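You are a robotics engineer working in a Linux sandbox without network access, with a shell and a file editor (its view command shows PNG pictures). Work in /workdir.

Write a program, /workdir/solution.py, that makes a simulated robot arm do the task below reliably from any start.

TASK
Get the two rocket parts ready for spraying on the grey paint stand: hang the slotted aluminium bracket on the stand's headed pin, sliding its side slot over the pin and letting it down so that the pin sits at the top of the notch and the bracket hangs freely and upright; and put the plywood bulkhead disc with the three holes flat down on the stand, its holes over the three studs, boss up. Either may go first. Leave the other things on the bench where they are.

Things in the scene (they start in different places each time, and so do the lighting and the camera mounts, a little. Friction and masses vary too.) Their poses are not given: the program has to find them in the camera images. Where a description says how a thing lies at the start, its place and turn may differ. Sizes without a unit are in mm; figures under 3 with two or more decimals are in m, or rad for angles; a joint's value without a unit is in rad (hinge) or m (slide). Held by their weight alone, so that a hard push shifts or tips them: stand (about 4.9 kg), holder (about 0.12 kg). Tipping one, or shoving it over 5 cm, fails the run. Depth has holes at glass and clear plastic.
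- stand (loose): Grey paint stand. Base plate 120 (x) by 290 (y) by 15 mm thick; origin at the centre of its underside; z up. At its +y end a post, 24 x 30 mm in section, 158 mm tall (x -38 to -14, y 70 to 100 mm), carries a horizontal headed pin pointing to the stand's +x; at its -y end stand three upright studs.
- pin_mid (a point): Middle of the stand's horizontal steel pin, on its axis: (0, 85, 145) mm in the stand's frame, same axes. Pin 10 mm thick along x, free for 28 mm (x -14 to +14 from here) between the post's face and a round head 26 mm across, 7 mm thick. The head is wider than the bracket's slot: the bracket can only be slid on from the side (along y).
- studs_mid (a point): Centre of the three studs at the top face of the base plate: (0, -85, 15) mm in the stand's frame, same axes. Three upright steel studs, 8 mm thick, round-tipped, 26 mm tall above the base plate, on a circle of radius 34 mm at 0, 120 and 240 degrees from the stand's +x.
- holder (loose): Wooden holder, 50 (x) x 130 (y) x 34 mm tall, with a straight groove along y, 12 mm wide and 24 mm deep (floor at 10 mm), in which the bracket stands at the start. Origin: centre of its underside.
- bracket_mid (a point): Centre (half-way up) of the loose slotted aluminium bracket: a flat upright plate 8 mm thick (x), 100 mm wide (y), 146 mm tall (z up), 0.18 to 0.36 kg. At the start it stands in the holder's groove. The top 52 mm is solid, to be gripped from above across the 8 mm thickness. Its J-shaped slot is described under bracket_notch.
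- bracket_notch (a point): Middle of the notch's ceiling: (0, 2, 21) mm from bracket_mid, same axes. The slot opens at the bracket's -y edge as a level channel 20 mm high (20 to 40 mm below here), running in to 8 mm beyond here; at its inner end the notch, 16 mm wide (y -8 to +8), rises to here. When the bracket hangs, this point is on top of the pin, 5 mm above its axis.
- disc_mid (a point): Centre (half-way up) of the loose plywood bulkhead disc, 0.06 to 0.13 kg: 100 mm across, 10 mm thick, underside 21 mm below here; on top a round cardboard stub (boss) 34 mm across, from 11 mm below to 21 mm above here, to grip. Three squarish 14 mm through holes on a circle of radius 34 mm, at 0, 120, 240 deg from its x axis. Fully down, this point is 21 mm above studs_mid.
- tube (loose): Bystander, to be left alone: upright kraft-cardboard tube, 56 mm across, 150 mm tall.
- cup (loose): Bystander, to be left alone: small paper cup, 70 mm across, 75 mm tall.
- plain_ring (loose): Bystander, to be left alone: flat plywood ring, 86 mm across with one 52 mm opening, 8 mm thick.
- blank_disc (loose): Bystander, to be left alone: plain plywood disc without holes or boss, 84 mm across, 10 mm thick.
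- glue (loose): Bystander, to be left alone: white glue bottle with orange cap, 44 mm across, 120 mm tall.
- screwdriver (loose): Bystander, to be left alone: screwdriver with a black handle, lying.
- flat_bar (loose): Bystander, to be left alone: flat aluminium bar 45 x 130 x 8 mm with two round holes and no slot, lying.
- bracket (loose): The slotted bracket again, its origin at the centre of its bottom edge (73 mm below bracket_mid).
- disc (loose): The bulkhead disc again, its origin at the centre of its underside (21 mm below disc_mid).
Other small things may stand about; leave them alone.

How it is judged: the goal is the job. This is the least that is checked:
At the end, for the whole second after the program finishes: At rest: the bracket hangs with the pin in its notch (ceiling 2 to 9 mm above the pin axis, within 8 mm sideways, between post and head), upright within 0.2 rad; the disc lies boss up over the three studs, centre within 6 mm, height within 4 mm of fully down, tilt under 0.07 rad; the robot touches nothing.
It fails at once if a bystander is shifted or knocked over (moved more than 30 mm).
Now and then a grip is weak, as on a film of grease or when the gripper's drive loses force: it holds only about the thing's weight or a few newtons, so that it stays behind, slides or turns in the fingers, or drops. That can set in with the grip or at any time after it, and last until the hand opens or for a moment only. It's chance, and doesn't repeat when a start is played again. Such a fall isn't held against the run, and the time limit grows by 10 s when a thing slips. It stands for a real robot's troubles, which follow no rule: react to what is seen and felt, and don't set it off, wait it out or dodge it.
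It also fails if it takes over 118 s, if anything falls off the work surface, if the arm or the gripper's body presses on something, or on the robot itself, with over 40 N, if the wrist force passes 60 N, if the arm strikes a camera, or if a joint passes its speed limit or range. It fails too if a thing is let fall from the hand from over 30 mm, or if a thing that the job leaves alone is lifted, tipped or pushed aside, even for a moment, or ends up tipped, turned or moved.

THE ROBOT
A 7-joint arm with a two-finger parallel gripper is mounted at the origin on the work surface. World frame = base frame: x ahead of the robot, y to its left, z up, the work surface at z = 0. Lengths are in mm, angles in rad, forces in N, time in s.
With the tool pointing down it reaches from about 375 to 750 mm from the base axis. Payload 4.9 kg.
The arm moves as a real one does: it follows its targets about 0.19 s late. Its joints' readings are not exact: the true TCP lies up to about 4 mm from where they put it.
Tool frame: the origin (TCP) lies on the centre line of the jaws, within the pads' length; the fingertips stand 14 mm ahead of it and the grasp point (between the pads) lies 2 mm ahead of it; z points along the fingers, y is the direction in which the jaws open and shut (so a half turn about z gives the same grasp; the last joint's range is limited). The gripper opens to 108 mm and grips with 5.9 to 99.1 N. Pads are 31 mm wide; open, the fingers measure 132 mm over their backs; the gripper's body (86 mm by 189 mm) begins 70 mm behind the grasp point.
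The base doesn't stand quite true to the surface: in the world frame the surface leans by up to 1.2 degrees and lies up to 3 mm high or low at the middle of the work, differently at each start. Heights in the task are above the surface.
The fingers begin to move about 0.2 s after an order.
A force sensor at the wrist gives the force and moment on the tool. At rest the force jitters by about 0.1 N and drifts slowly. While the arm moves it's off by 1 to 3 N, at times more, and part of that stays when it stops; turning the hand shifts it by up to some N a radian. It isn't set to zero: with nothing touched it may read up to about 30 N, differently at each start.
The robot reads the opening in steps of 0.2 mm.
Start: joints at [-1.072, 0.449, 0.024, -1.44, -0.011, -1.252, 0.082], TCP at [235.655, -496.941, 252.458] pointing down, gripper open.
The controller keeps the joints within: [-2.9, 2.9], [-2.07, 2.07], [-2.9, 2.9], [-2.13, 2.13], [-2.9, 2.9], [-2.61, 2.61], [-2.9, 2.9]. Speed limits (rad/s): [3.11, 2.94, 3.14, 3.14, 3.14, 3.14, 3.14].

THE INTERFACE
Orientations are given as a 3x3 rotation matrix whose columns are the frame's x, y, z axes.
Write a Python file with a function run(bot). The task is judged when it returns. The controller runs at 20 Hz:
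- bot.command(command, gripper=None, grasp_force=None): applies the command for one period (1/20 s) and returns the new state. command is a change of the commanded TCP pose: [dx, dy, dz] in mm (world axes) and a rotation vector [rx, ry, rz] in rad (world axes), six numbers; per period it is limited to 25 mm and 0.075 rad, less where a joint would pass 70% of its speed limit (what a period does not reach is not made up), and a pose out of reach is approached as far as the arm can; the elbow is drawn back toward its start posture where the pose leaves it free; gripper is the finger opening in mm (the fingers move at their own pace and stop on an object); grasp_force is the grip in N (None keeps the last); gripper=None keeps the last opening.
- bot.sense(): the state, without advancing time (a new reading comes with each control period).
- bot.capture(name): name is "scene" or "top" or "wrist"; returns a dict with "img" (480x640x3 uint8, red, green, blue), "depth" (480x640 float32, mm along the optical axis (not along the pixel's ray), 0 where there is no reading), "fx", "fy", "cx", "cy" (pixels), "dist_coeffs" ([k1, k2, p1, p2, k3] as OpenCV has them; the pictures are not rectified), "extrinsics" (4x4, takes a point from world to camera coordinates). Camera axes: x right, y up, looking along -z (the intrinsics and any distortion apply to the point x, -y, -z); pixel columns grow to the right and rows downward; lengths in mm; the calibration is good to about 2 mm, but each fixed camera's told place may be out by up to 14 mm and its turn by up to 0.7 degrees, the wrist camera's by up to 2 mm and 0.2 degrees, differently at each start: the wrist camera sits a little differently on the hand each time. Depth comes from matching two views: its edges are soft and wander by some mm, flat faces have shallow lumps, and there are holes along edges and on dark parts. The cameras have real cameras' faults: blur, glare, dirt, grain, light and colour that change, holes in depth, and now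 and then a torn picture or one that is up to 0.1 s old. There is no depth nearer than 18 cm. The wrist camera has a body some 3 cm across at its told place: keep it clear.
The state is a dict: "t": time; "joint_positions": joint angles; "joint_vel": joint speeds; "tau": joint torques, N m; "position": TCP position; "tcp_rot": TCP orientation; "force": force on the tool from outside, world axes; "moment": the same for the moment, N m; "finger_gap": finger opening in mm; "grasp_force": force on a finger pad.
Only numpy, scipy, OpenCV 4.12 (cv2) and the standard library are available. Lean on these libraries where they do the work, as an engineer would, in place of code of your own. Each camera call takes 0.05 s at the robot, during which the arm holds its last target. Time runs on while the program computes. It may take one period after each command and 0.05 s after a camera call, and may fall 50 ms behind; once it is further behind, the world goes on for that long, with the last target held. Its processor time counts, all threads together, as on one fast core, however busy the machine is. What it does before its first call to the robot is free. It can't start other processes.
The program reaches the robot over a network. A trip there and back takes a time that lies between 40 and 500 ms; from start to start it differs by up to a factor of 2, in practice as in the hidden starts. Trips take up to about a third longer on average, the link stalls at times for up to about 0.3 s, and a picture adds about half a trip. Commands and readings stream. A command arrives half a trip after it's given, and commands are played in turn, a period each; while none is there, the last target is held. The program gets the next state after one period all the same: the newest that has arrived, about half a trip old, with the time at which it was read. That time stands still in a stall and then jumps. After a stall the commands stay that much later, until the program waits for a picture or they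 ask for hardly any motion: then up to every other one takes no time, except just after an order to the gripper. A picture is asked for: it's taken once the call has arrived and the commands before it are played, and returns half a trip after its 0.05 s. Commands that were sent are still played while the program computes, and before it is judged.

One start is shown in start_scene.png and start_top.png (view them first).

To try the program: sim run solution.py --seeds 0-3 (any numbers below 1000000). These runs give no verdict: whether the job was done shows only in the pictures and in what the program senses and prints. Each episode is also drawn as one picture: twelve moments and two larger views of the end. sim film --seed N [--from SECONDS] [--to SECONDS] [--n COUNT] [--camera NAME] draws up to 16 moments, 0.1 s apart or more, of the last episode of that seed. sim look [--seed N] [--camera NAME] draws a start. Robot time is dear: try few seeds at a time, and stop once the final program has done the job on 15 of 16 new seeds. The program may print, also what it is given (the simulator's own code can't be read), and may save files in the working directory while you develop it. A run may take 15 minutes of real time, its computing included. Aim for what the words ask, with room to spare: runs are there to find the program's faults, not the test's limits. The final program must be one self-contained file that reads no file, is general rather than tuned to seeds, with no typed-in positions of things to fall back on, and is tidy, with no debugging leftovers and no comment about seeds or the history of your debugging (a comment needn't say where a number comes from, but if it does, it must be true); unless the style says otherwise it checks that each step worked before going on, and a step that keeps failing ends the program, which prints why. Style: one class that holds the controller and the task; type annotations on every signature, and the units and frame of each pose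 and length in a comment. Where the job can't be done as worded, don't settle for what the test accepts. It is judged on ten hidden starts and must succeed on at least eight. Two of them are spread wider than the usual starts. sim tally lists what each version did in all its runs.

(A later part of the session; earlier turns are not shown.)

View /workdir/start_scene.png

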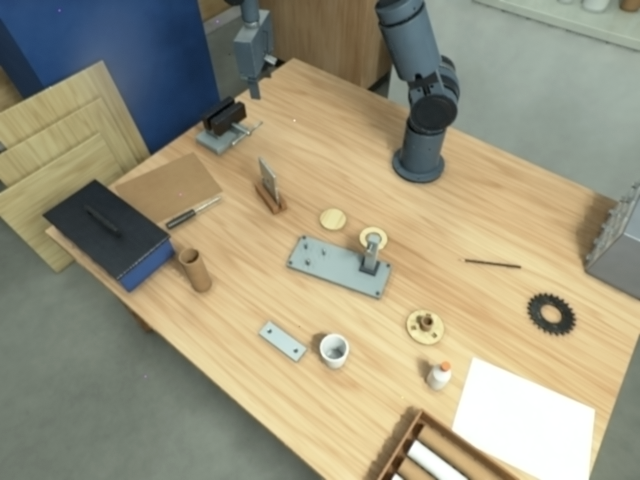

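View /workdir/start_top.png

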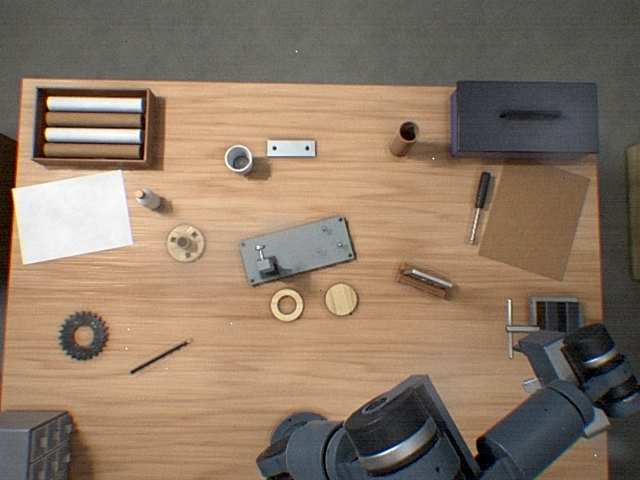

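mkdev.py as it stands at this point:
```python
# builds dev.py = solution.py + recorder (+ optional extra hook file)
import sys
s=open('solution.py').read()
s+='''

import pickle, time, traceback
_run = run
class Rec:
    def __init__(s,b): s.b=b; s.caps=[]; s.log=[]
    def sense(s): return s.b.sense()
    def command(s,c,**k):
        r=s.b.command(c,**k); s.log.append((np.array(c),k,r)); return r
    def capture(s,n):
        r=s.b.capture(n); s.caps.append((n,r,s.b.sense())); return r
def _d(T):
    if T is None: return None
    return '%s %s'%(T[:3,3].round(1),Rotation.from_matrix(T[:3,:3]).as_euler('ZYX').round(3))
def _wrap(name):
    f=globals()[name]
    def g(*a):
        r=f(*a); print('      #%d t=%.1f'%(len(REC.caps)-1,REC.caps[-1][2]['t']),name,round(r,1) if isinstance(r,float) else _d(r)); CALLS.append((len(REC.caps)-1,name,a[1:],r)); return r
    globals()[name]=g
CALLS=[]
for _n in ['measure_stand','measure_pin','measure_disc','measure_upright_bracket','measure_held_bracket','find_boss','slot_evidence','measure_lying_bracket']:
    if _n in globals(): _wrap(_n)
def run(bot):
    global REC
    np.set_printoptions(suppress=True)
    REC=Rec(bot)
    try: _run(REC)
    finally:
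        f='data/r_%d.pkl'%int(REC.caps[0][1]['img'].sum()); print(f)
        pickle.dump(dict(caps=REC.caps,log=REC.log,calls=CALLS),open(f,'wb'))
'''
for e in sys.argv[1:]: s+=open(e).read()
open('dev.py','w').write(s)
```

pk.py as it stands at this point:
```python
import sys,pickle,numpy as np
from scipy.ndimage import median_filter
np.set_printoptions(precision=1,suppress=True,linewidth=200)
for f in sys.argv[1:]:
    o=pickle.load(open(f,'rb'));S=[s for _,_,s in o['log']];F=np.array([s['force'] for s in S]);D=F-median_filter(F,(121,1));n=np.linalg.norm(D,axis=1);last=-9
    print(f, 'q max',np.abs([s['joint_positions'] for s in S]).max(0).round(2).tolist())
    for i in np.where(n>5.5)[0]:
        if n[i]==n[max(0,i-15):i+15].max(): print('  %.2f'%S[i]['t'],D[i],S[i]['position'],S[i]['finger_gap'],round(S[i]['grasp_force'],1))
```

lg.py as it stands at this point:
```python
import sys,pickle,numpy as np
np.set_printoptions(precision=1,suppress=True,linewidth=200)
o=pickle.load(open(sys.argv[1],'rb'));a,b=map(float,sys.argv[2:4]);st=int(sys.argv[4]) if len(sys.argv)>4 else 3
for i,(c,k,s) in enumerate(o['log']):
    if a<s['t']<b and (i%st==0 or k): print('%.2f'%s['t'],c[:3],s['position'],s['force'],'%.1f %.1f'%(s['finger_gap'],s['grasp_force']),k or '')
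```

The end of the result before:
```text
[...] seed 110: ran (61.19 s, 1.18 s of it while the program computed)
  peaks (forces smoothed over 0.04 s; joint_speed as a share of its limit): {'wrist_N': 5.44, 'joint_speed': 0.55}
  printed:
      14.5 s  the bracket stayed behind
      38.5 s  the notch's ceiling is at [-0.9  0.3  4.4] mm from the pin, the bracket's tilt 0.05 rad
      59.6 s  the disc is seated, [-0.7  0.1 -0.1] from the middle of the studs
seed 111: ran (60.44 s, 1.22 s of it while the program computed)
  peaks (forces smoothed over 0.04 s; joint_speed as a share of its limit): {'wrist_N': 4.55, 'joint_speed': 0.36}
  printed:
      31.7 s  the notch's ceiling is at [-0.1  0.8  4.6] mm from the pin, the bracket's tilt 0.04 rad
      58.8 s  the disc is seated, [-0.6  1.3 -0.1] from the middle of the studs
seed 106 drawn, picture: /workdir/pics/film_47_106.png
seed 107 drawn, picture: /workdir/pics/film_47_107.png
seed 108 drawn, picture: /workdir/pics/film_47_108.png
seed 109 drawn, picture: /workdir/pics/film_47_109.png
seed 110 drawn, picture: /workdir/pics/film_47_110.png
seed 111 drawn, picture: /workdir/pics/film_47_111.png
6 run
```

```bash
cd /workdir; python3 mkdev.py; sim run dev.py --seeds 108-109 | grep -v slot_ev | tee out.txt; python3 pk.py $(grep -o 'data/r_.*pkl' out.txt)
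```

```text
seed 108: ran (52.26 s, 1.35 s of it while the program computed)
  peaks (forces smoothed over 0.04 s; joint_speed as a share of its limit): {'wrist_N': 3.31, 'joint_speed': 0.34}
  printed:
          #2 t=5.6 measure_stand [663.5  47.4   2.6] [-0.089 -0.012  0.012]
          #2 t=5.6 measure_pin [663.2  46.8   2.1] [-0.089 -0.012  0.012]
          #3 t=9.0 measure_upright_bracket [ 570.7 -265.2    8.8] [ 0.31  -0.018  0.006]
          #4 t=14.6 measure_held_bracket [ 46.3  -0.  120.6] [-1.571  0.     2.795]
          #5 t=18.3 measure_pin [663.8  47.8   2.7] [-0.089 -0.012  0.012]
          #5 t=18.3 measure_held_bracket [ 47.2  -0.  120.2] [-1.571  0.     2.791]
          #6 t=29.6 measure_upright_bracket [670.4 132.3  59.2] [-0.091 -0.008  0.015]
      29.6 s  the notch's ceiling is at [0.  2.1 4.5] mm from the pin, the bracket's tilt 0.00 rad
          #7 t=32.5 find_boss [378.1 266.2  -0.3] [ 0.    -0.011  0.006]
          #7 t=32.5 measure_disc [379.3 265.8   0.8] [ 0.113 -0.009  0.006]
          #8 t=41.5 measure_stand [664.7  47.3   2.4] [-0.086 -0.009  0.011]
          #8 t=41.5 measure_disc [703.7  -1.3 233.6] [-0.1   -0.013  0.01 ]
          #9 t=50.7 find_boss [655.4 -38.7  16.2] [ 0.   -0.01  0.01]
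          #9 t=50.7 measure_disc [656.8 -38.2  16.3] [-0.067 -0.007  0.01 ]
          #9 t=50.7 measure_stand [664.2  47.4   2.4] [-0.088 -0.01   0.011]
      50.7 s  the disc is seated, [ 0.3 -0.7 -0.1] from the middle of the studs
    data/r_98093567.pkl
seed 109: ran (57.86 s, 1.21 s of it while the program computed)
  peaks (forces smoothed over 0.04 s; joint_speed as a share of its limit): {'wrist_N': 25.65, 'joint_speed': 0.44}
  printed:
          #2 t=6.6 measure_stand [515.8  83.1  -1.1] [-0.096 -0.006 -0.019]
          #2 t=6.6 measure_pin [516.5  81.9  -0.9] [-0.096 -0.006 -0.019]
          #3 t=9.9 measure_upright_bracket [384.7 349.    2.4] [ 0.411  0.005 -0.02 ]
          #4 t=16.2 measure_held_bracket [ 45.8   0.  119.9] [-1.571 -0.     2.792]
          #5 t=19.5 measure_pin [513.2  83.9  -0.9] [-0.096 -0.006 -0.019]
          #5 t=19.5 measure_held_bracket [ 44.4   0.  119.8] [-1.571 -0.     2.795]
          #6 t=32.3 measure_upright_bracket [518.8 171.6  52.4] [-0.105 -0.     0.028]
      32.3 s  the notch's ceiling is at [-2.  -0.7  4. ] mm from the pin, the bracket's tilt 0.05 rad
          #7 t=36.3 find_boss [ 386.1 -223.2    2.8] [-0.     0.    -0.015]
          #7 t=36.3 measure_disc [ 387.1 -224.6    3.9] [-0.347 -0.006 -0.016]
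          #8 t=45.6 measure_stand [512.3  86.   -1. ] [-0.1   -0.001 -0.016]
          #8 t=45.6 measure_disc [577.3  14.6 232.2] [-0.099 -0.005 -0.02 ]
          #9 t=56.1 find_boss [503.1   3.4  15.1] [-0.     0.001 -0.017]
          #9 t=56.1 measure_disc [503.1   2.   15.2] [-0.099 -0.    -0.018]
          #9 t=56.1 measure_stand [512.7  85.6  -1.1] [-0.101 -0.001 -0.017]
      56.1 s  the disc is seated, [-1.1  0.7 -0.1] from the middle of the studs
    data/r_97822517.pkl
seed 108 drawn, picture: /workdir/pics/film_49_108.png
seed 109 drawn, picture: /workdir/pics/film_49_109.png
2 run
data/r_98093567.pkl q max [1.07, 0.87, 0.34, 1.95, 0.56, 1.89, 2.47]
data/r_97822517.pkl q max [1.07, 0.61, 0.31, 2.05, 0.37, 1.34, 2.53]
  40.76 [-1.3  2.3 10.2] [ 387.1 -224.    46.9] 32.661 35.0
  52.41 [-4.8  3.  25.5] [504.9   0.7  61.7] 33.174 11.0
```

```bash
cd /workdir; python3 lg.py data/r_97822517.pkl 39.5 41.3 2; python3 lg.py data/r_97822517.pkl 45.6 53.4 3;  python3 lg.py data/r_98093567.pkl 44.5 48 4
```

```text
39.56 [0. 0. 0.] [ 387.4 -224.    47.6] [-3.5  4.5 -9.3] 62.1 0.0 
39.65 [0. 0. 0.] [ 387.4 -223.9   47.4] [-3.5  4.5 -9.6] 62.1 0.0 
39.75 [0. 0. 0.] [ 387.3 -223.9   47.2] [-3.6  4.5 -9.6] 62.1 0.0 
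39.86 [0. 0. 0.] [ 387.3 -223.9   47.1] [-3.5  4.6 -9.8] 62.1 0.0 
39.93 [0. 0. 0.] [ 387.2 -223.9   47.1] [-3.5  4.6 -9.6] 62.1 0.0 
40.02 [0. 0. 0.] [ 387.2 -223.9   47.1] [-3.6  4.5 -9.6] 62.1 0.0 
40.14 [0. 0. 0.] [ 387.2 -224.    47. ] [-3.5  4.6 -9.6] 61.9 0.0 
40.24 [0. 0. 0.] [ 387.1 -224.    47. ] [-3.5  4.6 -9.5] 52.8 0.0 
40.29 [0. 0. 0.] [ 387.1 -224.    47. ] [-3.4  4.6 -9.7] 46.7 0.0 
40.35 [0. 0. 0.] [ 387.1 -224.    46.9] [-3.4  4.7 -9.7] 39.2 0.0 
40.45 [-0.   0.   0.1] [ 387.1 -224.    46.9] [-3.8  5.1 -7.4] 32.8 35.0 
40.62 [-0.   0.   1.9] [ 387.1 -224.    46.9] [-4.2  5.9 -3. ] 32.7 35.0 
40.76 [-0.   0.1  3.8] [ 387.1 -224.    46.9] [-4.9  6.9  0.5] 32.7 35.0 
40.85 [-0.   0.1  4.3] [ 387.1 -224.    46.9] [-4.7  6.5 -0.4] 32.7 35.0 
40.95 [-0.  0.  3.] [ 387.1 -224.    46.9] [-4.6  6.4 -0.4] 32.7 35.0 
41.03 [-0.   0.   0.9] [ 387.1 -224.    46.9] [-4.5  6.3 -0.4] 32.7 35.0 
41.13 [0. 0. 0.] [ 387.2 -224.    46.9] [-4.4  6.3 -0.6] 32.7 35.0 
41.27 [0. 0. 0.] [ 387.2 -224.    46.9] [ -3.4   4.7 -11. ] 32.7 35.0 
45.77 [0. 0. 0.] [577.8  14.1 275.8] [ -3.6   4.3 -10.8] 32.7 35.0 {'gripper': 0.0, 'grasp_force': 11.0}
45.79 [-0.2 -0.   0. ] [577.8  14.1 275.8] [ -3.7   4.2 -10.7] 32.7 35.0 
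45.94 [-4.7 -0.9  0. ] [577.8  14.2 275.7] [ -3.7   4.3 -10.9] 32.7 35.0 
46.13 [-8.8 -1.6  0. ] [577.8  14.2 275.7] [ -3.7   4.1 -10.8] 32.7 35.0 
46.24 [-7.9 -1.3  0. ] [577.8  14.2 275.7] [ -3.7   4.2 -10.8] 32.7 35.0 
46.47 [-2.8 -0.5  0. ] [577.8  14.3 275.7] [ -3.6   4.3 -10.7] 33.3 11.0 
46.62 [ 0.   0.  -0.2] [576.   13.9 275. ] [ -3.    4.4 -11. ] 33.0 11.0 
46.77 [ 0.   0.  -4.5] [566.3  11.9 275. ] [ -3.6   3.7 -10.3] 33.0 11.0 
46.92 [  0.   0. -11.] [551.5   9.2 275.4] [ -2.4   4.5 -10.9] 33.0 11.0 
47.03 [  0.    0.  -15.2] [533.4   5.8 276. ] [ -3.2   3.2 -10.5] 33.0 11.0 
47.15 [  0.    0.  -15.2] [517.7   2.9 277. ] [ -4.    5.4 -10.6] 33.0 11.0 
47.33 [  0.   0. -11.] [507.1   1.4 276.8] [ -4.3   5.  -10.2] 33.0 11.0 
47.49 [ 0.   0.  -4.5] [505.7   1.2 271.6] [-3.9  4.5 -8.9] 33.0 11.0 
47.68 [ 0.   0.  -0.2] [505.6   1.1 245.1] [ -4.3   5.6 -10.9] 33.0 11.0 
47.78 [0. 0. 0.] [505.8   1.1 221.1] [ -3.4   3.6 -12.3] 33.0 11.0 
47.96 [0. 0. 0.] [505.7   1.2 170.2] [ -2.5   3.6 -11.5] 33.0 11.0 
48.12 [0. 0. 0.] [504.8   1.1 125.7] [-5.9  5.  -9.7] 33.0 11.0 
48.27 [0. 0. 0.] [503.8   1.  100.7] [ -3.8   4.2 -11.7] 33.0 11.0 
48.42 [0. 0. 0.] [504.2   1.   92.5] [ -3.2   4.5 -11.1] 33.0 11.0 
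48.57 [0. 0. 0.] [505.    1.   91.4] [ -3.6   4.5 -10.5] 33.0 11.0 
48.63 [0. 0. 0.] [505.    1.   91.2] [ -3.6   4.6 -10.3] 33.0 11.0 
48.77 [0. 0. 0.] [504.8   1.   90.7] [ -3.8   4.5 -10.6] 33.0 11.0 
49.03 [-0.  -0.  -0.7] [504.2   0.9  90. ] [ -3.7   4.4 -10.7] 33.0 11.0 
49.17 [-0.  -0.  -0.7] [504.2   0.9  89.9] [ -3.6   4.4 -10.6] 33.0 11.0 
49.33 [-0.  -0.  -0.7] [504.5   1.   90. ] [ -3.7   4.4 -10.4] 33.0 11.0 
49.44 [-0.  -0.  -0.7] [504.6   1.   90. ] [ -3.7   4.4 -10.4] 33.0 11.0 
49.60 [-0.  -0.  -0.7] [504.6   1.   90. ] [ -3.7   4.3 -10.3] 33.0 11.0 
49.77 [0. 0. 0.] [505.    1.   88.7] [ -3.7   4.4 -10.6] 33.0 11.0 
49.92 [0. 0. 0.] [505.    1.   86.7] [ -4.4   4.1 -10.6] 33.0 11.0 
50.08 [0. 0. 0.] [504.7   0.9  84.2] [ -3.6   4.5 -10.5] 33.0 11.0 
50.23 [0. 0. 0.] [504.6   0.9  82.2] [ -3.2   4.5 -10.8] 33.0 11.0 
50.32 [0. 0. 0.] [504.6   0.8  80.9] [ -3.9   4.1 -10.8] 33.0 11.0 
50.48 [0. 0. 0.] [504.5   0.8  78.9] [ -3.9   4.5 -10.1] 33.0 11.0 
50.64 [-0.  -0.  -1.2] [504.5   0.8  78.2] [ -3.7   4.6 -10.4] 33.0 11.0 
50.83 [-0.  -0.  -1.2] [504.4   0.8  78.1] [ -3.6   4.5 -10.5] 33.0 11.0 
50.95 [-0.  -0.  -1.2] [504.3   0.8  78. ] [ -3.8   4.6 -10.2] 33.0 11.0 
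51.13 [-0.  -0.  -1.2] [504.1   0.7  77.9] [ -3.8   4.5 -10.3] 33.0 11.0 
51.28 [-0.  -0.  -1.2] [504.7   0.8  77.1] [ -4.    4.5 -10.1] 33.0 11.0 
51.42 [0. 0. 0.] [505.1   0.8  74.7] [ -3.8   4.6 -10.5] 33.0 11.0 
51.58 [0. 0. 0.] [504.8   0.7  71.5] [ -3.9   4.5 -10.7] 33.0 11.0 
51.67 [0. 0. 0.] [504.7   0.7  69.4] [ -4.5   4.1 -10.7] 33.0 11.0 
51.82 [0. 0. 0.] [504.6   0.6  65.9] [ -4.1   4.1 -10.4] 33.0 11.0 
51.98 [0. 0. 0.] [504.8   0.6  63.3] [-8.6  7.7 13.8] 33.0 11.0 {'gripper': 50.0}
52.04 [0. 0. 0.] [504.8   0.7  62.6] [-8.4  7.2 11.4] 33.2 11.0 
52.33 [0. 0. 0.] [504.9   0.7  61.7] [-8.8  7.4 14.9] 33.2 11.0 
52.41 [0. 0. 0.] [504.9   0.7  61.7] [-8.6  7.5 15.4] 33.2 11.0 
52.61 [0. 0. 0.] [504.9   0.7  61.6] [-7.7  7.4 13.6] 33.2 11.0 
52.72 [0. 0. 0.] [504.9   0.7  61.5] [-7.5  7.5 14. ] 33.2 11.0 
52.84 [0. 0. 0.] [504.8   0.6  60.3] [-3.9  4.6 -9.9] 44.5 0.0 
53.03 [0.  0.  2.3] [504.5   0.4  59.9] [-3.8  4.4 -9.7] 49.9 0.0 
53.23 [0.  0.2 9.4] [504.4   0.5  59.9] [-3.9  4.4 -9.6] 49.9 0.0 
53.34 [0.  0.1 7.5] [504.4   0.5  59.9] [-3.8  4.5 -9.5] 49.9 0.0 
44.67 [ 0.   0.  -0.7] [656.5 -39.4  91.9] [  9.6   6.5 -12.4] 33.3 11.0 
44.90 [ 0.   0.  -0.7] [656.4 -39.4  91.5] [  9.5   6.5 -12.5] 33.3 11.0 
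45.09 [ 0.   0.  -0.7] [656.6 -39.3  89.6] [  9.7   6.8 -12.7] 33.3 11.0 
45.29 [0. 0. 0.] [656.5 -39.3  86.5] [  9.6   6.6 -12.3] 33.3 11.0 
45.49 [0. 0. 0.] [656.5 -39.3  83.5] [  9.6   6.3 -12.2] 33.3 11.0 
45.69 [0. 0. 0.] [656.5 -39.3  80.7] [  9.5   6.4 -12.9] 33.3 11.0 
45.87 [ 0.   0.  -1.2] [656.6 -39.2  80. ] [  9.6   6.8 -12.7] 33.3 11.0 
46.06 [ 0.   0.  -1.2] [656.5 -39.3  79.8] [  9.4   6.6 -12.8] 33.3 11.0 
46.29 [ 0.   0.  -1.2] [656.6 -39.3  79.6] [  9.2   6.6 -12.5] 33.3 11.0 
46.49 [ 0.   0.  -1.2] [656.7 -39.2  76.4] [  9.6   6.6 -12.4] 33.3 11.0 
46.65 [0. 0. 0.] [656.6 -39.2  72.4] [ 10.    7.1 -13. ] 33.3 11.0 
46.89 [0. 0. 0.] [656.7 -39.1  66.7] [  9.2   6.4 -12.5] 33.3 11.0 
47.06 [0. 0. 0.] [656.6 -39.1  63.1] [  9.4   6.3 -12.9] 33.3 11.0 
47.19 [0. 0. 0.] [656.7 -39.1  62.1] [  9.4   6.5 -12.8] 33.3 11.0 {'gripper': 50.0}
47.27 [0. 0. 0.] [656.8 -39.1  62.1] [  9.4   6.5 -12.7] 33.3 11.0 
47.48 [0. 0. 0.] [656.8 -39.1  61.9] [  9.4   6.4 -12.7] 33.3 11.0 
47.67 [0. 0. 0.] [656.7 -39.1  61.8] [  9.3   6.3 -12.8] 33.3 11.0 
47.88 [0. 0. 0.] [656.8 -39.1  61.8] [  9.3   6.5 -11.6] 47.7 0.0
```

```bash
cd /workdir && sim run solution.py --seeds 112-116 2>&1 | tail -80
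```

```bash
cd /workdir && cat solution.py | head -420
```

```text
seed 112: ran (60.6 s, 0.95 s of it while the program computed)
  peaks (forces smoothed over 0.04 s; joint_speed as a share of its limit): {'wrist_N': 24.94, 'joint_speed': 0.34}
  printed:
      35.8 s  the notch's ceiling is at [ 0.3 -0.7  5. ] mm from the pin, the bracket's tilt 0.01 rad
      59.0 s  the disc is seated, [-0.8  0.3 -0.2] from the middle of the studs
seed 113: ran (54.83 s, 0.99 s of it while the program computed)
  peaks (forces smoothed over 0.04 s; joint_speed as a share of its limit): {'wrist_N': 4.3, 'joint_speed': 0.39}
  printed:
      29.4 s  the notch's ceiling is at [-0.6  2.5  4.9] mm from the pin, the bracket's tilt 0.01 rad
      53.1 s  the disc is seated, [-1.8  0.5 -0.1] from the middle of the studs
seed 114: ran (63.31 s, 1.08 s of it while the program computed)
  peaks (forces smoothed over 0.04 s; joint_speed as a share of its limit): {'wrist_N': 23.63, 'joint_speed': 0.68}
  printed:
      36.2 s  the notch's ceiling is at [1.1 0.4 4.7] mm from the pin, the bracket's tilt 0.01 rad
      61.6 s  the disc is seated, [0.5 1.1 0. ] from the middle of the studs
seed 115: ran (60.66 s, 1.05 s of it while the program computed)
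  peaks (forces smoothed over 0.04 s; joint_speed as a share of its limit): {'wrist_N': 26.08, 'joint_speed': 0.33}
  printed:
      35.5 s  the notch's ceiling is at [1.4 1.8 5.2] mm from the pin, the bracket's tilt 0.00 rad
      59.0 s  the disc is seated, [-0.  -2.2 -0.1] from the middle of the studs
seed 116: ran (53.02 s, 1.57 s of it while the program computed)
  peaks (forces smoothed over 0.04 s; joint_speed as a share of its limit): {'wrist_N': 22.38, 'joint_speed': 0.36}
  printed:
      30.2 s  the notch's ceiling is at [0.7 0.4 5.6] mm from the pin, the bracket's tilt 0.05 rad
      51.4 s  the disc is seated, [-0.6 -0.5 -0. ] from the middle of the studs
seed 112 drawn, picture: /workdir/pics/film_54_112.png
seed 113 drawn, picture: /workdir/pics/film_54_113.png
seed 114 drawn, picture: /workdir/pics/film_54_114.png
seed 115 drawn, picture: /workdir/pics/film_54_115.png
seed 116 drawn, picture: /workdir/pics/film_54_116.png
5 run
```

```text
"""Hang the slotted bracket on the stand's pin and lay the bulkhead disc over its studs.

Lengths are in mm, angles in rad, forces in N and times in s throughout. A pose is a 4x4 matrix
that takes points from the thing's own frame to the frame named in its comment. The stand,
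bracket and disc frames are the task's (origin at the centre of the underside). A "bench" pose has
its origin on the work surface, z along the surface's normal and x, y close to the world's.

The fixed cameras only say roughly where things are. All that is touched is measured with the
wrist camera, and a part in the hand is measured in the same picture as the place it is to go to,
so that the errors of the camera mount and of the joints cancel.
"""
from collections import deque
from typing import Any, Callable, Optional

import cv2
import numpy as np
from scipy import ndimage
from scipy.optimize import least_squares
from scipy.spatial import cKDTree
from scipy.spatial.transform import Rotation

Array = np.ndarray
Picture = dict[str, Any]
Shape = Callable[[Array, Array], Array]  # x, y in a thing's frame (mm) -> a length (mm)

# The stand (mm, stand frame).
PLATE_TOP = 15.0
POST_TOP = 158.0
PIN = np.array([0.0, 85.0, 145.0])
STUDS = np.array([0.0, -85.0, PLATE_TOP])
STUD_HEIGHT = 26.0

# The bracket (mm, bracket frame).
BRACKET_TOP = 146.0
NOTCH_Y = 2.0
NOTCH_CEILING = 94.0
CHANNEL_MID = 64.0
BRACKET_MASS_CENTRE = np.array([0.0, 1.8, 74.0])
GROOVE_FLOOR = 10.0  # above the bench

# The disc (mm, disc frame).
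DISC_TOP = 10.0
HOLE_CIRCLE = 34.0
THIRD = 2 * np.pi / 3

# The map of the bench (mm, world x and y).
CELL = 5.0
MAP_ORIGIN = np.array([100.0, -680.0])
MAP_SIZE = (160, 272)


# ---------------------------------------------------------------- poses

def pose(position: Any = (0, 0, 0), yaw: float = 0.0, pitch: float = 0.0, roll: float = 0.0) -> Array:
    """Pose from a position (mm) and z-y-x angles (rad), in whichever frame those are given."""
    matrix = np.eye(4)
    matrix[:3, :3] = Rotation.from_euler("ZYX", [yaw, pitch, roll]).as_matrix()
    matrix[:3, 3] = position
    return matrix


def tool_down(position: Any = (0, 0, 0), yaw: float = 0.0, pitch: float = 0.0, roll: float = 0.0) -> Array:
    """As pose(), for a tool that points down when pitch and roll are zero."""
    return pose(position, yaw, pitch, roll + np.pi)


def apply(frame: Array, points: Array) -> Array:
    """Points (mm) given in a pose's own frame, expressed in the frame that the pose is in."""
    return points @ frame[:3, :3].T + frame[:3, 3]


def inv(frame: Array) -> Array:
    """The pose (mm) that undoes the given one."""
    return np.linalg.inv(frame)


def shifted(frame: Array, offset: Any) -> Array:
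    """The pose moved by an offset (mm) along the axes of the frame that it is in."""
    return pose(offset) @ frame


def heading(frame: Array) -> float:
    """Yaw (rad) of a pose's x axis."""
    return float(np.arctan2(frame[1, 0], frame[0, 0]))


def azimuth(frame: Array) -> float:
    """Direction (rad) from the robot's base to a world pose."""
    return float(np.arctan2(frame[1, 3], frame[0, 3]))


def wrap(angle: float) -> float:
    """The same angle (rad) between -pi and pi."""
    return (angle + np.pi) % (2 * np.pi) - np.pi


def tilt_between(a: Array, b: Array) -> float:
    """Angle (rad) between the z axes of two poses in the same frame."""
    return float(np.arccos(np.clip(a[:3, 2] @ b[:3, 2], -1, 1)))


# ---------------------------------------------------------------- shapes
# An outline gives the signed distance (mm, negative inside) of points in the thing's frame (mm).

def box(x: Array, y: Array, half_x: float, half_y: float) -> Array:
    """Signed distance (mm) to a centred rectangle."""
    dx, dy = np.abs(x) - half_x, np.abs(y) - half_y
    return np.hypot(np.maximum(dx, 0), np.maximum(dy, 0)) + np.minimum(np.maximum(dx, dy), 0)


def plate_outline(x: Array, y: Array) -> Array:
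    return box(x, y, 60, 145)


def approach_outline(x: Array, y: Array) -> Array:
    """The ground beyond the stand's end that the bracket passes over on its way onto the pin."""
    return box(x, y - 185, 28, 48)


def post_outline(x: Array, y: Array) -> Array:
    return box(x + 26, y - 85, 12, 15)


def hole_outline(x: Array, y: Array) -> Array:
    radius = np.hypot(x, y)
    angle = (np.arctan2(y, x) + THIRD / 2) % THIRD - THIRD / 2
    return box(radius * np.cos(angle) - HOLE_CIRCLE, radius * np.sin(angle), 7, 7)


def disc_outline(x: Array, y: Array) -> Array:
    return np.maximum(np.hypot(x, y) - 50, -hole_outline(x, y))


def slot_outline(y: Array, z: Array) -> Array:
    return np.minimum(box(y + 45, z - CHANNEL_MID, 55, 10), box(y - NOTCH_Y, z - 74, 8, 20))


def bracket_outline(y: Array, z: Array) -> Array:
    return np.maximum(box(y, z - BRACKET_TOP / 2, 50, BRACKET_TOP / 2), -slot_outline(y, z))


def bracket_distance(points: Array) -> Array:
    """Signed distance (mm) to the bracket of points in its frame."""
    across, along = np.abs(points[..., 0]) - 4, bracket_outline(points[..., 1], points[..., 2])
    return np.hypot(np.maximum(across, 0), np.maximum(along, 0)) + np.minimum(np.maximum(across, along), 0)


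# ---------------------------------------------------------------- pictures

def unproject(shot: dict[str, Any]) -> Picture:
    """A capture as "eye" (mm, world), "rays" (world, per mm of depth), "depth" (mm), "valid"
    and "points" (mm, world). Pixels without a reading take the nearest pixel's depth."""
    depth = np.asarray(shot["depth"], np.float32)
    valid = depth > 0
    if valid.any():
        depth = depth[tuple(ndimage.distance_transform_edt(~valid, return_distances=False, return_indices=True))]
    rows, columns = np.indices(depth.shape, np.float32)
    x, y = (columns - shot["cx"]) / shot["fx"], (rows - shot["cy"]) / shot["fy"]
    if np.any(shot["dist_coeffs"]):
        straight = cv2.undistortPoints(np.dstack([x, y]).reshape(-1, 1, 2), np.eye(3), np.asarray(shot["dist_coeffs"]))
        x, y = straight.reshape(*depth.shape, 2).transpose(2, 0, 1)
    camera = inv(np.asarray(shot["extrinsics"])).astype(np.float32)
    rays = np.dstack([x, -y, -np.ones_like(x)]).astype(np.float32) @ camera[:3, :3].T
    eye = camera[:3, 3]
    return {"eye": eye, "rays": rays, "depth": depth, "valid": valid, "points": eye + rays * depth[..., None]}


def thin(points: Array, count: int) -> Array:
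    """At most about count of the points, evenly picked."""
    return points[::max(1, len(points) // count)]


def fit_plane(points: Array, frame: Array, tolerances: tuple[float, ...]) -> Array:
    """The world pose frame, lifted and tilted so that its xy plane is that of most of the points
    (mm, world). Each tolerance (mm) is one round of dropping the points off the plane."""
    local = apply(inv(frame), thin(points, 6000))
    design = np.c_[local[:, :2], np.ones(len(local))]
    plane = np.zeros(3)
    for tolerance in tolerances:
        near = np.abs(local[:, 2] - design @ plane) < tolerance
        if near.sum() < 30:
            break
        plane = np.linalg.lstsq(design[near], local[near, 2], rcond=None)[0]
    return frame @ pose((0, 0, plane[2]), pitch=-np.arctan(plane[0]), roll=np.arctan(plane[1]))


def fit_bench(picture: Picture, prior: Array) -> Array:
    """Bench pose (world) as this picture shows it, starting from an earlier one (world)."""
    points = picture["points"][::3, ::3][picture["valid"][::3, ::3]]
    heights = apply(inv(prior), points)[:, 2]
    low = np.abs(heights) < 45
    if low.sum() < 100:
        return prior
    noise = 1.0 + 2.0 * (np.median(picture["depth"][::3, ::3]) / 1000) ** 2
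    start = prior @ pose((0, 0, np.percentile(heights[low], 35)))
    return fit_plane(points[low], start, tuple(noise * factor for factor in (5, 4, 3, 2, 1, 1)))


def edge_rays(picture: Picture, frame: Array, level: float, top: float, where: Array) -> Array:
    """Lines of sight that graze an upright wall. Takes the pixels, within a mask, at which the height
    in a frame (world pose) crosses level (mm), and gives the xy points (2 x n x 2, mm, that frame)
    at which their rays pass the heights level and top (mm)."""
    local = inv(frame)
    high = (picture["points"] @ local[2, :3].astype(np.float32) + local[2, 3] > level).astype(np.uint8)
    edge = cv2.morphologyEx(high, cv2.MORPH_GRADIENT, cv2.getStructuringElement(cv2.MORPH_CROSS, (3, 3))) > 0
    rays, eye = thin(picture["rays"][edge & where], 900) @ local[:3, :3].T, apply(local, picture["eye"])
    return np.stack([eye[:2] + rays[:, :2] * (height - eye[2]) / rays[:, 2:] for height in (level, top)])


def outline_error(outline: Shape, edges: Array, place: Array) -> Array:
    """How far (mm) each edge ray passes outside an outline put at place (x, y in mm, yaw)."""
    x, y = edges[..., 0] - place[0], edges[..., 1] - place[1]
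    cos, sin = np.cos(place[2]), np.sin(place[2])
    return outline(cos * x + sin * y, cos * y - sin * x).min(axis=0)


def search_outline(outline: Shape, edges: Array, shift: float, turn: float) -> Array:
    """The place (x, y in mm, yaw), on a grid within a shift (mm) and a turn (rad) of zero, at which
    an outline is closest to the edge rays."""
    steps, yaws = np.arange(-shift, shift + 1, 4), np.arange(-turn, turn + 0.01, 0.045)
    places = np.stack(np.meshgrid(steps, steps, yaws)).reshape(3, -1, 1)
    errors = outline_error(outline, thin(edges[-1], 150)[None, None], places)
    return places[:, np.minimum(np.abs(errors), 7).sum(axis=1).argmin(), 0]


def fit_outline(outline: Shape, edges: Array, start: Array) -> tuple[Array, Array]:
    """Fit an outline, which may look a little fatter or thinner than it is, to edge rays from start
    (x, y in mm, yaw). Returns its place and the mask of the rays that it explains."""
    def errors(values: Array) -> Array:
        priors = np.r_[(values[:3] - start) * [0.1, 0.1, 5], np.repeat(values[3], 6)]
        return np.r_[outline_error(outline, edges, values) - values[3], priors]

    values, leeway = np.r_[start, 0], np.array([10, 10, 0.15, 3])
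    for scale in (3.0, 1.0):
        values = least_squares(errors, values, loss="cauchy", f_scale=scale, x_scale=[1, 1, 0.02, 1], max_nfev=15,
                               bounds=(np.r_[start, 0] - leeway, np.r_[start, 0] + leeway)).x
    return values[:3], np.abs(errors(values)[:edges.shape[1]]) < 2.5


def grown(mask: Array, pixels: int) -> Array:
    """The mask, widened by so many pixels."""
    return cv2.dilate(mask.astype(np.uint8), np.ones((2 * pixels + 1,) * 2, np.uint8)) > 0


def blind(picture: Picture) -> Array:
    """Mask of the pixels in and around large holes in the depth, such as the hand makes."""
    holes = cv2.erode((~picture["valid"]).astype(np.uint8), np.ones((7, 7), np.uint8))
    return grown(holes, 8)


def measure_stand(picture: Picture, guess: Array) -> Optional[Array]:
    """Stand pose (world) from the outline of its plate, near a guess (world). A side and an end of
    the plate must be in view."""
    bench, unusable = picture["bench"], blind(picture)
    stand = bench @ pose((*apply(inv(bench), guess[:3, 3])[:2], 0), heading(guess))
    for margin in (55.0, 8.0):
        x, y, z = apply(inv(stand).astype(np.float32), picture["points"]).transpose(2, 0, 1)
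        near = (np.abs(x) < 60 + margin) & (np.abs(y) < 145 + margin) & ~unusable
        beside_top = grown(np.abs(z - PLATE_TOP) < 2.5, 6) & ~grown(z > PLATE_TOP + 8, 4)
        edges = edge_rays(picture, stand, PLATE_TOP / 2, PLATE_TOP, near & beside_top)
        if edges.shape[1] < 100:
            return None
        start = search_outline(plate_outline, edges, 44.0, 0.18) if margin > 10 else np.zeros(3)
        place, explained = fit_outline(plate_outline, edges, start)
        stand = stand @ pose((*place[:2], 0), place[2])
    across, along = np.abs(edges[1, explained] - place[:2]).T
    top = z[near & picture["valid"] & (np.abs(z - PLATE_TOP) < 5)]
    ends, sides = np.sum((across < 52) & (along > 140)), np.sum((along < 137) & (across > 55))
    if explained.mean() < 0.55 or min(ends, sides) < 30 or len(top) < 3000 or np.hypot(*place[:2]) > 4:
        return None
    return stand @ pose((0, 0, np.median(top) - PLATE_TOP))


def measure_disc(picture: Picture, guess: Array) -> Optional[Array]:
    """Disc pose (world) from its top face, rim and holes, given a guess (world) good to some mm."""
    disc, unusable = guess, blind(picture)
    x, y, z = apply(inv(disc).astype(np.float32), picture["points"]).transpose(2, 0, 1)
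    radius = np.hypot(x, y)
    face = picture["valid"] & ~unusable & (radius > 23) & (radius < 46) & (np.abs(z - DISC_TOP) < 18)
    if face.sum() < 500:
        return None
    level = DISC_TOP + np.median(z[face] - DISC_TOP)
    disc = fit_plane(picture["points"][face], disc @ pose((0, 0, level)), (9, 5, 3, 2, 1.5, 1.2, 1.2))
    disc = disc @ pose((0, 0, -DISC_TOP))
    z = apply(inv(disc).astype(np.float32), picture["points"])[..., 2]
    face = (radius < 62) & (np.abs(z - DISC_TOP) < 2.5)
    edges = edge_rays(picture, disc, DISC_TOP / 2, DISC_TOP, grown(face, 5) & ~grown(z > DISC_TOP + 5, 2) & ~unusable)
    if edges.shape[1] < 100:
        return None
    rim = edges[:, np.hypot(*edges[1].T) > 42]
    place = fit_outline(lambda u, v: np.hypot(u, v) - 50, rim, np.zeros(3))[0]
    holes = edges[:, np.hypot(*(edges[1] - place[:2]).T) < 45]
    if holes.shape[1] < 30:
        return None
    yaws = np.arange(-THIRD / 2, THIRD / 2, 0.04)
    misses = [np.minimum(np.abs(outline_error(disc_outline, holes, np.r_[place[:2], yaw])), 5).sum() for yaw in yaws]
    place[2] = yaws[np.argmin(misses)]
    place, explained = fit_outline(disc_outline, edges, place)
    if explained.mean() < 0.6 or np.mean(np.abs(outline_error(disc_outline, holes, place)) < 2.5) < 0.5:
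        return None
    return disc @ pose((*place[:2], 0), place[2])


def measure_pin(picture: Picture, stand: Array) -> Optional[Array]:
    """The stand pose (world), shifted by some mm to agree with the post's top and the pin."""
    for margin in (12.0, 6.0):
        x, y, z = apply(inv(stand).astype(np.float32), picture["points"]).transpose(2, 0, 1)
        top = picture["valid"] & (post_outline(x, y) < margin) & (x < -12) & (np.abs(z - POST_TOP) < margin * 0.6)
        if top.sum() < 150:
            return None
        stand = stand @ pose(np.array([np.median(axis[top]) for axis in (x, y, z)]) - [-26, PIN[1], POST_TOP])
    x, y, z = apply(inv(stand).astype(np.float32), picture["points"]).transpose(2, 0, 1)
    usable = ~grown(z > POST_TOP + 8, 4) & ~blind(picture)
    post = (post_outline(x, y) < 4) & (np.abs(z - POST_TOP) < 4)
    pin = (np.abs(x) < 8) & (np.abs(y - PIN[1]) < 9) & (np.abs(z - PIN[2] - 3) < 5)
    top = z[post & usable & picture["valid"] & (post_outline(x, y) < -3)]
    if len(top) < 60:
        return None
    post_edges = edge_rays(picture, stand, POST_TOP - 10, POST_TOP, grown(post, 4) & usable)
    pin_edges = edge_rays(picture, stand, PIN[2] - 15, PIN[2], grown(pin, 4) & usable)[1:]

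    def errors(values: Array) -> Array:
        place = np.r_[values[:2], 0]
        return np.r_[outline_error(post_outline, post_edges, place) - values[2],
                     outline_error(lambda u, v: np.abs(v - PIN[1]) - 5, pin_edges, place) - values[3],
                     values[:2] / 2, np.tile(values[2:], 5)]

    shift = least_squares(errors, np.zeros(4), loss="cauchy", max_nfev=15).x
    return stand @ pose((*shift[:2], np.median(top) - POST_TOP))


def fit_bracket(points: Array, start: Array, spread: Array, scales: tuple[float, ...]) -> Array:
    """Bracket pose that lays its surface on the points (mm), both in the frame of the pose start.
    spread is how far it is likely to be from start: along its axes (mm) and about them (rad)."""
    centre = pose((0, 0, 100))
    local = apply(inv(start @ centre), thin(points, 900))

    def change(values: Array) -> Array:
        step = values * spread
        return pose(step[:3], step[5], step[4], step[3])

    values = np.zeros(6)
    for scale in scales:
        values = least_squares(lambda v: np.r_[bracket_distance(apply(centre @ inv(change(v)), local)), v], values,
                               loss="cauchy", f_scale=scale, max_nfev=12).x
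    return start @ centre @ change(values) @ inv(centre)


def slot_evidence(picture: Picture, bracket: Array) -> float:
    """How far (mm, on average, each ray capped) the depth lies behind the near face of a bracket
    at this world pose where its slot would be."""
    local = inv(bracket)
    eye, rays = apply(local, picture["eye"]), picture["rays"][::2, ::2] @ local[:3, :3].T.astype(np.float32)
    with np.errstate(divide="ignore", invalid="ignore"):
        depth = (4 * np.sign(eye[0]) - eye[0]) / rays[..., 0]
        y, z = eye[1] + rays[..., 1] * depth, eye[2] + rays[..., 2] * depth
        inside = (slot_outline(y, z) < -2) & (y > -46) & (y < -14) & (depth > 0)
    return float(np.clip(picture["depth"][::2, ::2] - depth, -5, 15)[inside].mean()) if inside.any() else 0.0


def measure_upright_bracket(picture: Picture, guess: Array) -> Optional[Array]:
    """Pose (world) of a bracket that stands or hangs near a guess (world), its slot as in the guess."""
    points = picture["points"][::2, ::2][picture["valid"][::2, ::2]]
    local = apply(inv(guess), points)
    upper = local[(np.hypot(local[:, 0], local[:, 1]) < 115) & (np.abs(local[:, 2] - BRACKET_TOP + 5) < 25)]
    cells = ((upper[:, :2] + 120) / 3).astype(int)
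    counts = np.zeros((80, 80), np.uint8)
    counts[cells[:, 0], cells[:, 1]] = 1
    labels = cv2.connectedComponents(grown(counts, 1).astype(np.uint8))[1][cells[:, 0], cells[:, 1]]
    for label in np.unique(labels):
        strip = upper[labels == label]
        if len(strip) < 100:
            continue
        axes = np.linalg.svd(strip[:, :2] - strip[:, :2].mean(axis=0), full_matrices=False)[2]
        low, high = np.percentile(strip[:, :2] @ axes.T, [2, 98], axis=0)
        if not (80 < high[0] - low[0] < 115 and high[1] - low[1] < 25):
            continue
        along = axes[0] * np.sign(axes[0, 1])
        height = np.percentile(strip[:, 2], 85) - BRACKET_TOP
        bracket = guess @ pose((*((low + high) / 2 @ axes), height), np.arctan2(-along[0], along[1]))
        facing = np.sign(apply(inv(bracket), picture["eye"])[0])
        bracket = bracket @ pose((facing * ((high[1] - low[1]) / 2 - 4.5), 0, 0))
        for margin, scales in ((14.0, (4.0, 1.5)), (4.0, (0.8,))):
            x, y, z = apply(inv(bracket), points).T
            near = (box(x, y, 4, 50) < margin) & (z > 35) & (z < BRACKET_TOP + margin)
            near &= slot_outline(-np.abs(y), z) > 4  # the slot may be on either side
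            bracket = fit_bracket(points[near], bracket, np.array([8, 3, 8, 0.05, 0.1, 0.1]), scales)
        if np.sum(np.abs(bracket_distance(apply(inv(bracket), points[near]))) < 2) > 250:
            return bracket
    return None


def bracket_bottom(picture: Picture, bracket: Array, side: float) -> Optional[float]:
    """Where (mm, along z of a bracket at this world pose) its edge at y = side * 50 is seen to end."""
    local = inv(bracket)
    eye, rays = apply(local, picture["eye"]), picture["rays"][picture["valid"]] @ local[:3, :3].T.astype(np.float32)
    with np.errstate(divide="ignore", invalid="ignore"):
        depth = (50 * side - eye[1]) / rays[:, 1]
        x, z = eye[0] + rays[:, 0] * depth, eye[2] + rays[:, 2] * depth
    strip = np.flatnonzero((depth > 0) & (np.abs(x) < 2.5) & (z > -60) & (z < 100))
    strip = strip[np.argsort(-z[strip])]
    behind = picture["depth"][picture["valid"]][strip] - depth[strip]
    solid, empty = np.abs(behind) < 10, behind > 10
    if solid.sum() < 150:
        return None
    return float(z[strip][np.argmax(np.cumsum(1.0 * solid - empty))])


def measure_held_bracket(picture: Picture, tool: Array, expected: Array) -> Optional[Array]:
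    """Pose (tool frame) of the bracket between the pads, from its edge that faces the camera.
    tool is the TCP pose (world), expected the bracket's last known pose (tool frame)."""
    points = apply(inv(tool), picture["points"][picture["valid"] & (picture["depth"] < 380)])
    fingers = (np.abs(points[:, 0]) < 22) & (points[:, 2] < 20)
    points = points[(np.abs(points[:, 1]) < 9) & (points[:, 2] < 190) & ~fingers]
    side = np.sign(expected[0, 1])
    local = apply(inv(expected), points)
    front = local[(np.abs(local[:, 0]) < 3) & (local[:, 2] > -45) & (side * local[:, 1] > 5)]
    if len(front) < 150:
        return None
    pivot = apply(inv(expected), np.zeros(3))
```

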